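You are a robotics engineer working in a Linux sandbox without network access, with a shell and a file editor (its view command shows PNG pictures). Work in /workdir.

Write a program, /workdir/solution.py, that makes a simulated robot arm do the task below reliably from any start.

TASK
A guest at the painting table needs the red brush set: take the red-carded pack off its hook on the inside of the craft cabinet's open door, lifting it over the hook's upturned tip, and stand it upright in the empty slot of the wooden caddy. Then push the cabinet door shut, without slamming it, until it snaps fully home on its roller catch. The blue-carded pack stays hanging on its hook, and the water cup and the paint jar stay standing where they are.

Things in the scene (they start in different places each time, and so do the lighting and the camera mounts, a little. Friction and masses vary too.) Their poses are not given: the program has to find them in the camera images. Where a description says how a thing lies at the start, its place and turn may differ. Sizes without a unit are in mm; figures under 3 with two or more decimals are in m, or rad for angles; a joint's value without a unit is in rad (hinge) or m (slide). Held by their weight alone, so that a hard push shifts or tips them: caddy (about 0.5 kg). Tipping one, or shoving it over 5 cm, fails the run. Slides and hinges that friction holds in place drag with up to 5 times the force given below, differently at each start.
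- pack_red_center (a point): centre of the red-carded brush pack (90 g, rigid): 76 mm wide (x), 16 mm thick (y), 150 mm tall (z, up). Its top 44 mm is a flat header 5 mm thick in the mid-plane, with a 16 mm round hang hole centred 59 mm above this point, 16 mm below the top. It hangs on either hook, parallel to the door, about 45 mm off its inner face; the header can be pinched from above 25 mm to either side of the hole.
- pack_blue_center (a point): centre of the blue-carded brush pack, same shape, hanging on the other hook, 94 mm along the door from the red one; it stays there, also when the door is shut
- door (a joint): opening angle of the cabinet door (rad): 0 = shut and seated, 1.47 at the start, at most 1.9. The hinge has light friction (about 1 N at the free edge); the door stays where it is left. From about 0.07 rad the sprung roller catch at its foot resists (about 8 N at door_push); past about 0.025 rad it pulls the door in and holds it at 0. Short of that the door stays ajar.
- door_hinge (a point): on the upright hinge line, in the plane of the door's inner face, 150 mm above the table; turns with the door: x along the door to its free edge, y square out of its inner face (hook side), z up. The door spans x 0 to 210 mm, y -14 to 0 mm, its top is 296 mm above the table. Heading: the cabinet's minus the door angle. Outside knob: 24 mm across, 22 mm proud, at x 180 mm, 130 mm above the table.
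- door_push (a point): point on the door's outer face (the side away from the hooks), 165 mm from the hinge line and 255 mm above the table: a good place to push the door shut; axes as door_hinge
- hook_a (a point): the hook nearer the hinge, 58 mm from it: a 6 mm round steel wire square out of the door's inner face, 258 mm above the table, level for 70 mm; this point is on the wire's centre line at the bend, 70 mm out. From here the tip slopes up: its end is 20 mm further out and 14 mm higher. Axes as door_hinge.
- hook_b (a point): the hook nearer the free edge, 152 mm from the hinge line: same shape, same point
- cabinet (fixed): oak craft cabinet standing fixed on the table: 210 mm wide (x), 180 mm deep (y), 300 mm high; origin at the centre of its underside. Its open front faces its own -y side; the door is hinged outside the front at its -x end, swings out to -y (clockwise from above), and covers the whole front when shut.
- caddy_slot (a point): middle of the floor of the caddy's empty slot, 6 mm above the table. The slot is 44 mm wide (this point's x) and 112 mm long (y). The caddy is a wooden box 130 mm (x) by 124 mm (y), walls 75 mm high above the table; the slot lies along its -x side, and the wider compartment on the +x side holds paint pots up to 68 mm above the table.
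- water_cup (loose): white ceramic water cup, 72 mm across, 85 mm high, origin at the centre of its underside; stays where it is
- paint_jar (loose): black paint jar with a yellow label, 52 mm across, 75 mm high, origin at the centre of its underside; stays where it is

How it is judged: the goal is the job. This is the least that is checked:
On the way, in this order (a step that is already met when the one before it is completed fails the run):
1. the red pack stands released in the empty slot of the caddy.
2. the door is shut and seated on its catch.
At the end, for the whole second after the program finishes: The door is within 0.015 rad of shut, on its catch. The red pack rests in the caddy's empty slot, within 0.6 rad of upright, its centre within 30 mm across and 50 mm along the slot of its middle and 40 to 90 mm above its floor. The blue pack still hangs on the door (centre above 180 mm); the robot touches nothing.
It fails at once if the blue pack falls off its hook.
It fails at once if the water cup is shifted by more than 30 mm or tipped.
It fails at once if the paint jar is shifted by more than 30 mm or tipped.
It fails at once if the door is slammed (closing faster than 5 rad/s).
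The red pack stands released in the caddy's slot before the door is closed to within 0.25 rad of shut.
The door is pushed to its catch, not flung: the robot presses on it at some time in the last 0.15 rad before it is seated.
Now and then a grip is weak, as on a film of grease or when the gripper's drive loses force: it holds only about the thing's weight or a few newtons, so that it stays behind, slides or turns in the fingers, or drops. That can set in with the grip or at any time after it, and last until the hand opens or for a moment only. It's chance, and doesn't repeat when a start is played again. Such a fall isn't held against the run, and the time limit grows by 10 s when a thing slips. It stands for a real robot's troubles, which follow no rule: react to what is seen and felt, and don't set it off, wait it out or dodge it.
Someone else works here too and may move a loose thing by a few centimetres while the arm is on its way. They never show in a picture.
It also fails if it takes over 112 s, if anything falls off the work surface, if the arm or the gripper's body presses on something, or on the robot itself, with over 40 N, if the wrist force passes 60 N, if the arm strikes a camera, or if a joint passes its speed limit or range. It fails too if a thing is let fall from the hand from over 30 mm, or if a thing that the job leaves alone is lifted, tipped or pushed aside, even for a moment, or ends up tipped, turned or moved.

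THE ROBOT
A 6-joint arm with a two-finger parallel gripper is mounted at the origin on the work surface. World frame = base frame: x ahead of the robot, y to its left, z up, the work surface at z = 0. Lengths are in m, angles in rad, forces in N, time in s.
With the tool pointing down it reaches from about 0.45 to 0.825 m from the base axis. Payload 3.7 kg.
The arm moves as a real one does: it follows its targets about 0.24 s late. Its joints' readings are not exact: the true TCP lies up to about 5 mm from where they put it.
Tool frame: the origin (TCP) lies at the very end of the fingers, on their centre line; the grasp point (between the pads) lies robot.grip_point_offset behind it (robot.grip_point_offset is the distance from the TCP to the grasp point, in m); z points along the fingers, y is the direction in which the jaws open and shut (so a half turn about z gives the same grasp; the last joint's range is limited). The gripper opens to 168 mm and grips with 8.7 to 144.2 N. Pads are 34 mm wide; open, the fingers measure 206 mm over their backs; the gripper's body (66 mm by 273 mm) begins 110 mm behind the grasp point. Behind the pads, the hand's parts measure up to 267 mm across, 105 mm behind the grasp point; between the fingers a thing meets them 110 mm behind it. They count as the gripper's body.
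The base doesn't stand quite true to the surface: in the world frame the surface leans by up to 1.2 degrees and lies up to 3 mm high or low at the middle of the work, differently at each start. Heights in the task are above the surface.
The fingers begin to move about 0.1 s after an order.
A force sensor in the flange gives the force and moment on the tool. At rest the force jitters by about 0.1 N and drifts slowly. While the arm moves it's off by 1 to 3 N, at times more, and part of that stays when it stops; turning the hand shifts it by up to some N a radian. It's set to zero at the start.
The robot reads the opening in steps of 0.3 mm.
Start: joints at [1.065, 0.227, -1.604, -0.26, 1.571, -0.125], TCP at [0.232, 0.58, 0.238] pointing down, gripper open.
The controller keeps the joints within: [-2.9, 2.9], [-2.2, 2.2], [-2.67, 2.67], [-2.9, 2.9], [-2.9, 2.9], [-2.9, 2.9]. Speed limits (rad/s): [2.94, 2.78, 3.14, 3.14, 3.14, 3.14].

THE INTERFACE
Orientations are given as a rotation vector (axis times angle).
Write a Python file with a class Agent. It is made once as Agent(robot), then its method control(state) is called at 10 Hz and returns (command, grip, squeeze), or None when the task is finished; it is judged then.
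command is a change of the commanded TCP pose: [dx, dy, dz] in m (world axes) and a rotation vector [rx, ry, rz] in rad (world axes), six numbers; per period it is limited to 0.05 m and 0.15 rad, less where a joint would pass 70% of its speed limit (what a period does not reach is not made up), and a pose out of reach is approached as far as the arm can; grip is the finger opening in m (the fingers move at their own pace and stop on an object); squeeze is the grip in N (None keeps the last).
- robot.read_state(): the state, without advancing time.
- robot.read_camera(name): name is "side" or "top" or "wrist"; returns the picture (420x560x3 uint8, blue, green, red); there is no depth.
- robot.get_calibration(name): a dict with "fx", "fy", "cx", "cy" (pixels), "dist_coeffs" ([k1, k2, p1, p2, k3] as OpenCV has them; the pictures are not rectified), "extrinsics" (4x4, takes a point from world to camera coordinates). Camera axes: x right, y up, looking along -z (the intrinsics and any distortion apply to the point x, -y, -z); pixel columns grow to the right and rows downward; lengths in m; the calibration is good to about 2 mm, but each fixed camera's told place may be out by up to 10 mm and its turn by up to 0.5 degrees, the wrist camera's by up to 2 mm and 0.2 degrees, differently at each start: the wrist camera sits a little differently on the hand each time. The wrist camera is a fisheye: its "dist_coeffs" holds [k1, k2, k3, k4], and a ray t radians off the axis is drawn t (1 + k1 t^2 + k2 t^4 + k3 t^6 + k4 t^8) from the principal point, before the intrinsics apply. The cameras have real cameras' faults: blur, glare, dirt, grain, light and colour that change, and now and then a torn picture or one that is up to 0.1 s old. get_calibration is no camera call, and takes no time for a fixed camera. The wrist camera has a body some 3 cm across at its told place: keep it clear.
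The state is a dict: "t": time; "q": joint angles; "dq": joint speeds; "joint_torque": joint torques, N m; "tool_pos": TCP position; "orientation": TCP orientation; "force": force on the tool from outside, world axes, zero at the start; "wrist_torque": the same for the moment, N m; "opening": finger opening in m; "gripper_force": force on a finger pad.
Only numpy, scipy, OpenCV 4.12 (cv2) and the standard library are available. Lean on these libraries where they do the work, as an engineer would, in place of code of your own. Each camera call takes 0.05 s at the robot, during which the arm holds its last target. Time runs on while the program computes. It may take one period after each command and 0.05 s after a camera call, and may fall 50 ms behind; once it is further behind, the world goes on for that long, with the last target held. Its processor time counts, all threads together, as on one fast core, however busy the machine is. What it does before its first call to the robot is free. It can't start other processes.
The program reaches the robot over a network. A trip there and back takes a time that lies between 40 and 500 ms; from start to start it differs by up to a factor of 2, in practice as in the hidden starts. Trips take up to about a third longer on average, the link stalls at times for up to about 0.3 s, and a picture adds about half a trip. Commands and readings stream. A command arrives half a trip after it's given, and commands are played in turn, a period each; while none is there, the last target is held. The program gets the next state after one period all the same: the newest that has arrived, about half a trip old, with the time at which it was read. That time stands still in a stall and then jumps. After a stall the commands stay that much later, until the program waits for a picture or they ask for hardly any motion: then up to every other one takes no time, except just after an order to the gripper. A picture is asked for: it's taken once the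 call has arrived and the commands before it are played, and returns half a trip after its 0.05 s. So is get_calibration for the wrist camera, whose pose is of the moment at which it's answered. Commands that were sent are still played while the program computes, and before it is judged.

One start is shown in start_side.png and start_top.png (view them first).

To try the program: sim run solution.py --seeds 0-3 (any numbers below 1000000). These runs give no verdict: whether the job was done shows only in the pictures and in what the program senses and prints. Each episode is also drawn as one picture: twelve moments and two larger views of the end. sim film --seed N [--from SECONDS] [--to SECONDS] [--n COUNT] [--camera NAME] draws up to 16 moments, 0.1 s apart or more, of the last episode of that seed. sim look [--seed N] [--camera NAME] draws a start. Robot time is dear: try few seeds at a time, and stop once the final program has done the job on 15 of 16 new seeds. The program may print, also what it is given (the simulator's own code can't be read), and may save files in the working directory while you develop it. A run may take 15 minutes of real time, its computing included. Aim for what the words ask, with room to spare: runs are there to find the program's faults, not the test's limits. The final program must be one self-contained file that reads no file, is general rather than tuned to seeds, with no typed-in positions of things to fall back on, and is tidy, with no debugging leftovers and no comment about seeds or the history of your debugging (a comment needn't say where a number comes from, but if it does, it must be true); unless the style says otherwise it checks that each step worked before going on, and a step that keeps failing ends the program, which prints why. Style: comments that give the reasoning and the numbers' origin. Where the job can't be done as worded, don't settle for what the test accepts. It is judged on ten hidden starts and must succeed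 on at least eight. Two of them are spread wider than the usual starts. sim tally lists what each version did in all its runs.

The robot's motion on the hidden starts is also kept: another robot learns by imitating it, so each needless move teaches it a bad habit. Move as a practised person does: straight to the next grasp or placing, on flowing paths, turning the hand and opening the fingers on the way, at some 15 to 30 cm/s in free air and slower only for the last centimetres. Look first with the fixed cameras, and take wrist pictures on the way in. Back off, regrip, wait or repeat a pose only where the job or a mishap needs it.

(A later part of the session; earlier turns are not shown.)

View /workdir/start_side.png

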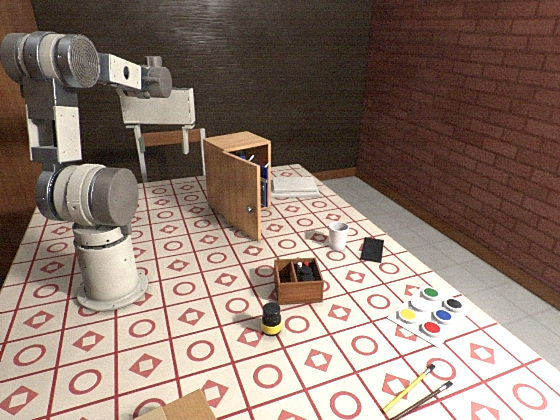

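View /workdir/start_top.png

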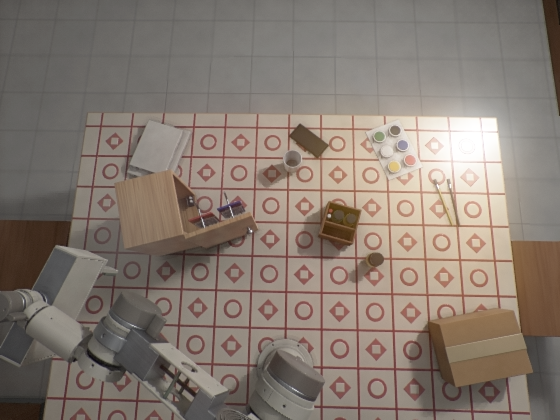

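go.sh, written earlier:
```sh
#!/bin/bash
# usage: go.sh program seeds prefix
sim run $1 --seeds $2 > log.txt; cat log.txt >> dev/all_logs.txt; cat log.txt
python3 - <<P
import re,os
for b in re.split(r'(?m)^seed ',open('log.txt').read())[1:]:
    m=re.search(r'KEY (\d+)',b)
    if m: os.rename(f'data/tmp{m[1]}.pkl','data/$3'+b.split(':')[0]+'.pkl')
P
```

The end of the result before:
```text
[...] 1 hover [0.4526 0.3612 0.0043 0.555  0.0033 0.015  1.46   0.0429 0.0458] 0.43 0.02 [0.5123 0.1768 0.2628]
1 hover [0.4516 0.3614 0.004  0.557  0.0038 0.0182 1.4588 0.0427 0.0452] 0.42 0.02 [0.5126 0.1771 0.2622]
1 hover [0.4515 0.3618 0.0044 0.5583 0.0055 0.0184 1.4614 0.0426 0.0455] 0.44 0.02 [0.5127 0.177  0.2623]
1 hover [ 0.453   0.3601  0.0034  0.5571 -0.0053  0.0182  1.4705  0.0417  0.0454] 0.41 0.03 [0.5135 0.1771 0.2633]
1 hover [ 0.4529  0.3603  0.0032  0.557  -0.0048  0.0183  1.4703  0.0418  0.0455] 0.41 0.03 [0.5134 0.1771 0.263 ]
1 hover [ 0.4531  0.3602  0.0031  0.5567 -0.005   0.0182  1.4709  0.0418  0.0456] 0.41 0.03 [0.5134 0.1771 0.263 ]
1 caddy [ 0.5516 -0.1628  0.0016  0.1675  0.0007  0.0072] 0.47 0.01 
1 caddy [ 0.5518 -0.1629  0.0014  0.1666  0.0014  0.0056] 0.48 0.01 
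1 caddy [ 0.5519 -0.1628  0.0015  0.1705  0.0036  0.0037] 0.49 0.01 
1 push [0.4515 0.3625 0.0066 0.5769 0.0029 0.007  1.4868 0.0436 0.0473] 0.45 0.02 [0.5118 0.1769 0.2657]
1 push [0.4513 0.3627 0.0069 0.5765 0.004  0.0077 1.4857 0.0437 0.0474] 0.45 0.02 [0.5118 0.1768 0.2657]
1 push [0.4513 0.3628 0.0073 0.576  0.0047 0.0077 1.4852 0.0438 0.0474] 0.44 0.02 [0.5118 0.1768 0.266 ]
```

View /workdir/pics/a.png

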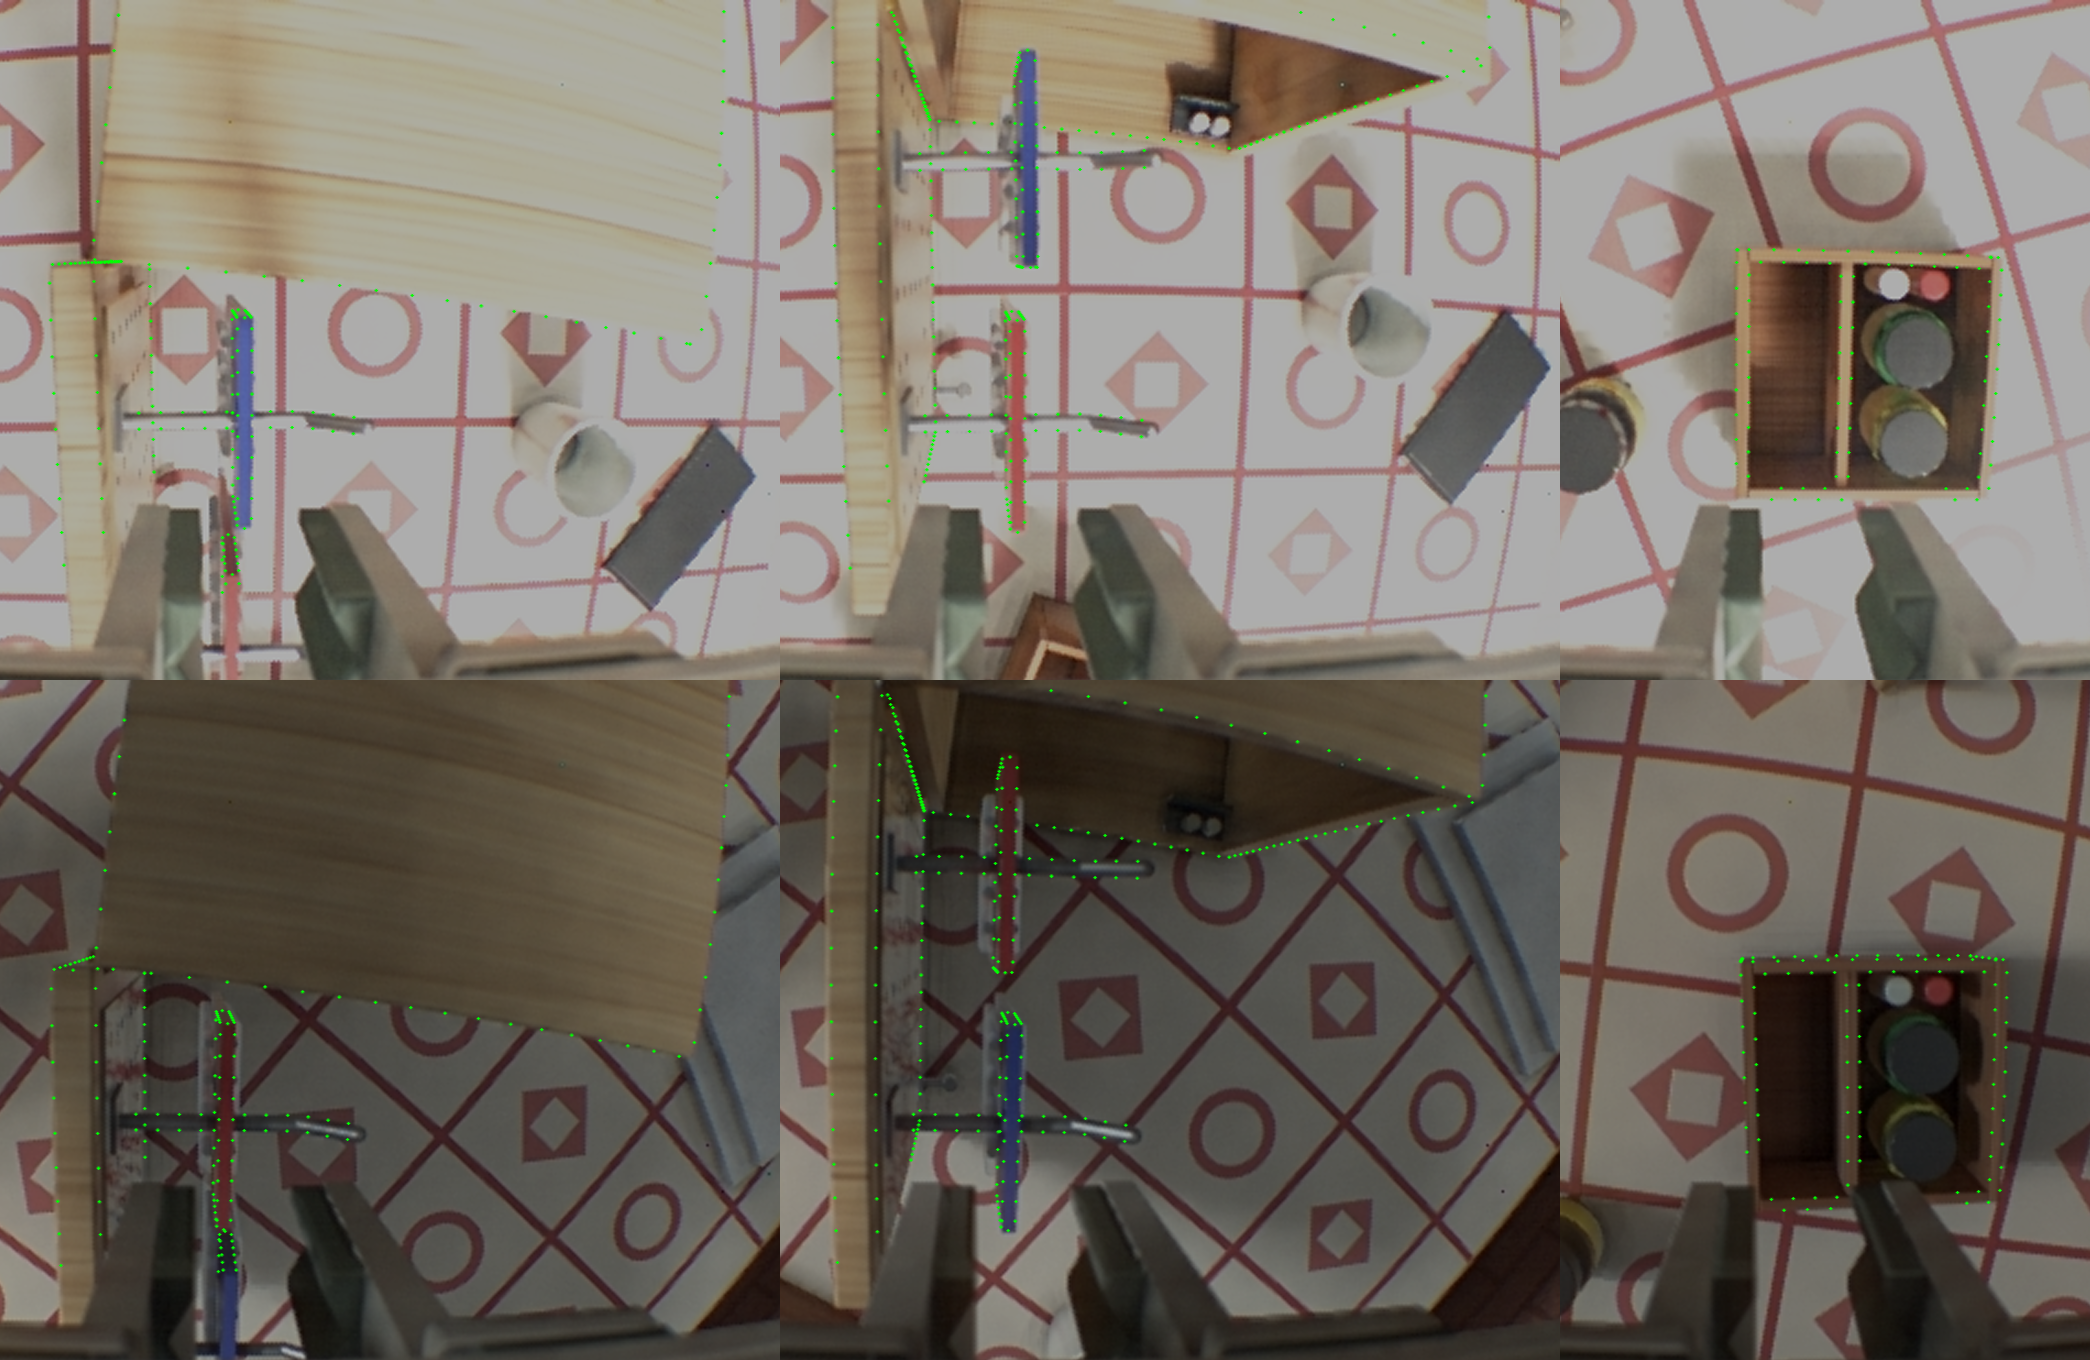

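```bash
cd /workdir; cat > dev/p2_motion.py <<'E'

# -------------------------------------------------------------------- motion

PERIOD = 0.1
FAST, TURN_RATE = 0.27, 1.0  # Free-air speeds, well inside the joints' limits.
PAD_HALF, FINGER = 0.017, 0.019  # Half a pad's width; a finger's thickness, (206 - 168) / 2.
# Pointing down with the jaws along the frame's y and the wrist camera on its -x side.
DOWN = np.diag([-1.0, 1, -1, 1])


def hand_boxes(opening):
    """Fingers, gripper body and wrist camera, in the tool frame."""
    gap = 500 * opening
    return [Box((-17, 17), (gap, gap + 19), (-116, 0)), Box((-17, 17), (-gap - 19, -gap), (-116, 0)),
            Box((-33, 33), (-137, 137), (-225, -116)), Box((64, 104), (-35, 5), (-240, -200))]


def hand_screen(opening):
    """The hand as it blocks the wrist camera, with a margin for its blurred outline."""
    gap = 500 * opening
    return Part([Box((-21, 21), (gap, gap + 23), (-120, 3)), Box((-21, 21), (-gap - 23, -gap), (-120, 3)),
                 Box((-200, 36), (-300, 300), (-210, -110))])


def skin(boxes, spacing=0.03):
    """Points spread over the boxes' faces, for measuring clearance."""
    points = []
    for box in boxes:
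        ticks = [np.linspace(a, b, int(np.ceil((b - a) / spacing)) + 1) for a, b in zip(box.lo, box.hi)]
        grid = np.array(list(itertools.product(*ticks)))
        points.append(grid[box.distance(grid) > -1e-6])
    return np.vstack(points)


def clearance(poses, points, obstacles):
    """For each tool pose, the least distance of the tool-frame points from the obstacles."""
    world = points @ poses[:, :3, :3].transpose(0, 2, 1) + poses[:, None, :3, 3]
    return np.min([box.distance(apply(np.linalg.inv(T), world)).min(1) for box, T in obstacles], 0)


def stack_poses(positions, rotations):
    poses = np.tile(np.eye(4), (len(positions), 1, 1))
    poses[:, :3, :3], poses[:, :3, 3] = rotations.as_matrix(), positions
    return poses


def route(start, goal, leave, arrive, points, obstacles):
    """The flattest clear Bezier arc, as poses, or None.

    It bulges only as far as it must: along leave from the start, along arrive from the goal.
    """
    t = np.linspace(0, 1, 21)
    basis = np.c_[(1 - t) ** 3, 3 * t * (1 - t) ** 2, 3 * t ** 2 * (1 - t), t ** 3]
    turn = Slerp([0, 1], Rotation.from_matrix([start[:3, :3], goal[:3, :3]]))
    a, b = start[:3, 3], goal[:3, 3]
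    for out, back in sorted(itertools.product((0.03, 0.07, 0.12, 0.2, 0.3, 0.45), repeat=2), key=sum):
        curve = basis @ [a, a + out * np.asarray(leave), b + back * np.asarray(arrive), b]
        gone = np.r_[0, np.linalg.norm(np.diff(curve, axis=0), axis=1).cumsum()]
        poses = stack_poses(curve, turn(gone / gone[-1]))
        room = clearance(poses, points, obstacles)
        # 30 mm covers camera error and the lagging arm's corner cutting; the ends may be tighter.
        from_ends = np.minimum(room[0] + 0.1 * gone, room[-1] + 0.1 * (gone[-1] - gone)) - 0.003
        if (room >= np.minimum(0.03, from_ends)).all():
            return poses[1:]
    return None


def timed(start, legs):
    """One pose a period along straight legs of (pose, speed).

    A 0.4 s moving average turns the steps in speed into ramps and rounds the corners.
    """
    poses = np.array([start, *(pose for pose, _ in legs)])
    positions, rotations = poses[:, :3, 3], Rotation.from_matrix(poses[:, :3, :3])
    travel = np.linalg.norm(np.diff(positions, axis=0), axis=1) / [speed for _, speed in legs]
    turning = (rotations[1:] * rotations[:-1].inv()).magnitude() / TURN_RATE
    knots = np.r_[0, (np.maximum(travel, turning) + 1e-6).cumsum()]
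    fine = np.clip(np.arange(-0.2, knots[-1] + 0.3, PERIOD / 10), 0, knots[-1])
    track = np.c_[fine, np.transpose([np.interp(fine, knots, axis) for axis in positions.T])]
    track = uniform_filter1d(track, 41, axis=0, mode="nearest")[10::10]
    return stack_poses(track[:, 1:], Slerp(knots, rotations)(np.clip(track[:, 0], 0, knots[-1])))


def tool_pose(state):
    return stack_poses([state["tool_pos"]], Rotation.from_rotvec([state["orientation"]]))[0]

E
cat > dev/p3_task.py <<'E'

UP = np.array([0, 0, 1.0])
PINCH_X, PINCH_Z = 0.027, 0.041
class Agent:
    def __init__(self, robot):
        self.robot = robot
        self.steps = self.job()
        self.grip, self.squeeze = 0.168, 30.0
    def control(self, state):
        self.state = state
        return next(self.steps, None)
    def step(self, pose):
        turn = Rotation.from_matrix(pose[:3, :3] @ self.target[:3, :3].T).as_rotvec()
        command = np.r_[pose[:3, 3] - self.target[:3, 3], turn]
        self.target = pose
        return command, self.grip, self.squeeze
    def move(self, legs, until=lambda: False):
        for pose in timed(self.target, legs):
            if until(): return False
            yield self.step(pose)
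        return True
    def hold(self, n):
        for _ in range(n): yield self.step(self.target)
    def fixed_view(self, name):
        cal = self.robot.get_calibration(name)
        return View(self.robot.read_camera(name), cal, camera_pose(cal))
    def wrist_view(self):
        image = self.robot.read_camera("wrist")
        self.state = self.robot.read_state()
        T = tool_pose(self.state)
        return View(image, self.lens, T @ self.mount, [(hand_screen(self.state["opening"]), T)])
    def obstacles(self):
        (_, cab), (_, door) = cabinet_model(self.cabinet)
        return [(CABINET_BOX, cab), (DOOR_BOX, door), (CADDY_BOX, caddy_model(self.caddy)[0][1]),
                *[(Box((-3, 3), (0, 93), (255, 275)), door @ frame((x, 0, 0))) for x in HOOK_X],
                (Box((-38, 38), (30, 60), (119, 269)), door @ frame((HOOK_X[1 - self.red], 0, 0)))]
    def arc(self, start, goal, leave, arrive, held=None, opening=None):
        pts = skin(hand_boxes(self.grip if opening is None else opening))
        if held is not None: pts = np.vstack([pts, apply(held, skin([HEADER_BOX, BLISTER_BOX]))])
        return [(p, FAST) for p in route(start, goal, leave, arrive, pts, self.obstacles())]
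    def job(self):
        self.target = tool_pose(self.state)
        self.lens = self.robot.get_calibration("wrist")
        self.mount = np.linalg.inv(self.target) @ camera_pose(self.lens)
        top, side = self.fixed_view("top"), self.fixed_view("side")
        _, cab = find_cabinet(top, side)
        top.screens = side.screens = cabinet_model(cab)
        _, self.caddy = find_caddy([top, side])
        D = door_frame(cab)
        red = self.red = int(np.argmax([card_tint(top, D, x, RED)[0] - card_tint(top, D, x, BLUE)[0] for x in HOOK_X]))
        self.cabinet = np.r_[cab, PACK_OUT, PACK_OUT]
        M = stocked_model((BLUE_PACK, RED_PACK) if red else (RED_PACK, BLUE_PACK))
        x = HOOK_X[red] + PINCH_X
        self.grip = 0.026
        yield from self.move(self.arc(self.target, D @ frame((min(x, .165), PACK_OUT, 0.325)) @ DOWN, UP, UP, opening=.1))
        yield from self.hold(4)
        self.cabinet, q = fit([self.wrist_view()], M, self.cabinet, [*ROUGH, .008, .004, .004]); print(self.cabinet, q)
        D = door_frame(self.cabinet); out = self.cabinet[7 + red]
        yield from self.move([(D @ frame((x, out, 0.30)) @ DOWN, .1), (D @ frame((x, out, PACK_Z + PINCH_Z)) @ DOWN, .1)])
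        yield from self.hold(1)
        self.grip = 0
        yield from self.hold(4)
        p, q = fit([self.wrist_view()], M, self.cabinet, [.002,.002,.003,.005,.004,.004, .005, .002, .002]); print(p, q, self.state['opening'])
        out = p[7 + red]
        G = self.target
        def off(y, z): return frame(D[:3, :3] @ (0, y - out, z)) @ G
        legs = [(off(out + .012, .0045), .04), (off(.070, .005), .04), (off(.1, .026), .04), (off(.125, .04), .12)]
        held = np.linalg.inv(frame((PINCH_X, 0, PINCH_Z)) @ DOWN)
        def over(h): return caddy_model(self.caddy)[0][1] @ frame(np.add(SLOT, (0, 0, .075 + h)), -np.pi / 2) @ np.linalg.inv(held)
        legs += self.arc(legs[-1][0], over(.11), D[:3, :3] @ (.7, .7, .1), D[:3, :3] @ (0, .7, .7), held)
        yield from self.move(legs)
        yield from self.hold(4)
        v = self.wrist_view(); self.fixed_view('side'); self.fixed_view('top')
        s, c = find_caddy([v], self.caddy, .08)
        self.caddy, q = fit([v], caddy_model, c, ROUGH); print(s, self.caddy, q)
        yield from self.move([(over(.085), .1), (over(.02), .12), (over(0.002), .04)])
        yield from self.hold(3)
        self.wrist_view()
        self.grip = .05
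        yield from self.hold(5)
        yield from self.move([(over(.08), .2)])
        yield from self.hold(4)
        self.wrist_view(); self.fixed_view('side')
        self.grip = 0
        R = door_frame(self.cabinet, np.pi / 2)
        def push(a, gap=0):
            T = R @ DOWN
            T[:3, 3] = apply(door_frame(self.cabinet, a), (.17, -.014 - gap - PAD_HALF * abs(np.cos(a)) - FINGER * abs(np.sin(a)), .25))
            return T
        a = self.cabinet[6]
        legs = self.arc(self.target, push(a, .03), UP, -D[:3, 1])
        legs += [(push(a - .03), .07)] + [(push(b), .16) for b in np.linspace(a - .1, .13, 20)] + [(push(.08), .03), (push(0.0), .006)]
        f0 = self.state['force']
        yield from self.move(legs, lambda: np.linalg.norm(self.state['force'] - f0) > 28)
        yield from self.hold(6)
        self.wrist_view()
        if np.linalg.norm(self.state['force'] - f0) < 10:
            yield from self.move([(push(0, -.008), .002)], lambda: np.linalg.norm(self.state['force'] - f0) > 12)
            yield from self.hold(6)
        yield from self.move([(frame((0, 0, .02)) @ push(0, .04), .15)])
        yield from self.hold(4)
        v = self.wrist_view(); self.fixed_view('side'); self.fixed_view('top')
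        print(fit([v], cabinet_model, [*self.cabinet[:6], .02], [*ROUGH / 2, .04]))
E
cat > dev/logwrap.py <<'E'

import pickle as _pk, zlib as _z
np.set_printoptions(precision=4, suppress=True, linewidth=200)
class _Proxy:
    def __init__(s, r): s.r=r; s.pics=[]; s.cal={}
    def __getattr__(s, k): return getattr(s.r, k)
    def get_calibration(s, n):
        c=s.r.get_calibration(n); s.cal.setdefault(n,c); return c
    def read_camera(s, n):
        im=s.r.read_camera(n); s.pics.append((n, im, s.r.read_state())); return im
_Base=Agent
_fit=fit; _fits=[]
def fit(views,model,guess,sigma):
    r=_fit(views,model,guess,sigma); _fits.append((model.__name__,np.array(guess),r,len(_px.pics))); print('   fit',len(_px.pics)-1,model.__name__,r[0],round(r[1],2)); return r
class Agent(_Base):
    def __init__(s, robot):
        global _px
        _px=s._p=_Proxy(robot); s._log=[]; super().__init__(s._p)
    def tamper(s, o): return o
    def control(s, st):
        try: o=super().control(st)
        except Exception:
            import traceback; print(traceback.format_exc()); o=None
        if o is not None: o=s.tamper(o)
        s._log.append((st, s.target.copy(), s.grip))
        if o is None or len(s._log)%25==0:
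            k=_z.crc32(s._p.r.get_calibration('top')['extrinsics'].tobytes())
            _pk.dump(dict(log=s._log,pics=s._p.pics,cal=s._p.cal,fits=_fits,**{a:getattr(s,a,None) for a in ('cabinet','caddy','red','mount')}),open(f'/workdir/data/tmp{k}.pkl','wb'))
            if len(s._log)<=25: print('KEY',k)
        return o
E
cat > dev/build.sh <<'E'
cd /workdir; cat dev/p1_vision.py dev/p2_motion.py dev/p3_task.py > solution.py; cat solution.py dev/logwrap.py > dev/logged.py
E
sh dev/build.sh; dev/go.sh dev/logged.py 0-1 a
```

```text
seed 0: ran (32.05 s, 0.57 s of it while the program computed)
  peaks (forces smoothed over 0.04 s; joint_speed as a share of its limit): {'wrist_N': 15.4, 'joint_speed': 0.3}
  printed:
       fit 1 cabinet_model [ 0.557   0.1916  0.001  -0.1105  0.0007  0.0007  1.4684] 0.45
    KEY 1152247642
       fit 2 model [ 0.5538  0.1979  0.0094 -0.085   0.0144 -0.0024  1.4912  0.0476  0.0426] 0.37
    [ 0.5538  0.1979  0.0094 -0.085   0.0144 -0.0024  1.4912  0.0476  0.0426] 0.37147898482970754
       fit 3 model [ 0.5535  0.1988  0.0103 -0.0784  0.0122 -0.0005  1.5     0.0472  0.0423] 0.37
    [ 0.5535  0.1988  0.0103 -0.0784  0.0122 -0.0005  1.5     0.0472  0.0423] 0.3725925014330859 0.004864
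       fit 6 caddy_model [ 0.5489 -0.3023 -0.0009 -0.3399  0.0025 -0.0022] 0.5
    0.6356101036071777 [ 0.5489 -0.3023 -0.0009 -0.3399  0.0025 -0.0022] 0.49624437182015996
       fit 13 cabinet_model [ 0.5556  0.1961  0.0084 -0.1119  0.0157 -0.0017 -0.0058] 0.24
    (array([ 0.5556,  0.1961,  0.0084, -0.1119,  0.0157, -0.0017, -0.0058]), 0.24181759038957315)
seed 1: ran (32.46 s, 0.65 s of it while the program computed)
  peaks (forces smoothed over 0.04 s; joint_speed as a share of its limit): {'wrist_N': 16.4, 'joint_speed': 0.34}
  printed:
       fit 1 cabinet_model [ 0.4476  0.3677 -0.0002  0.5712 -0.0006  0.001   1.4701] 0.46
    KEY 3975913040
       fit 2 model [0.4523 0.3609 0.0038 0.555  0.0026 0.0152 1.4607 0.0429 0.0415] 0.45
    [0.4523 0.3609 0.0038 0.555  0.0026 0.0152 1.4607 0.0429 0.0415] 0.4501814863895971
       fit 3 model [0.4523 0.3615 0.0043 0.5551 0.0037 0.0152 1.4638 0.0416 0.0415] 0.36
    [0.4523 0.3615 0.0043 0.5551 0.0037 0.0152 1.4638 0.0416 0.0415] 0.3628195298041131 0.004864
       fit 6 caddy_model [ 0.5521 -0.1636  0.0029  0.1636 -0.0041  0.0013] 0.51
    0.5861107707023621 [ 0.5521 -0.1636  0.0029  0.1636 -0.0041  0.0013] 0.5085391002707534
       fit 13 cabinet_model [ 0.4514  0.3616  0.0035  0.5514  0.0005  0.0136 -0.0051] 0.43
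    (array([ 0.4514,  0.3616,  0.0035,  0.5514,  0.0005,  0.0136, -0.0051]), 0.430858701264097)
seed 0 drawn, picture: /workdir/pics/film_28_0.png
seed 1 drawn, picture: /workdir/pics/film_28_1.png
2 run
```

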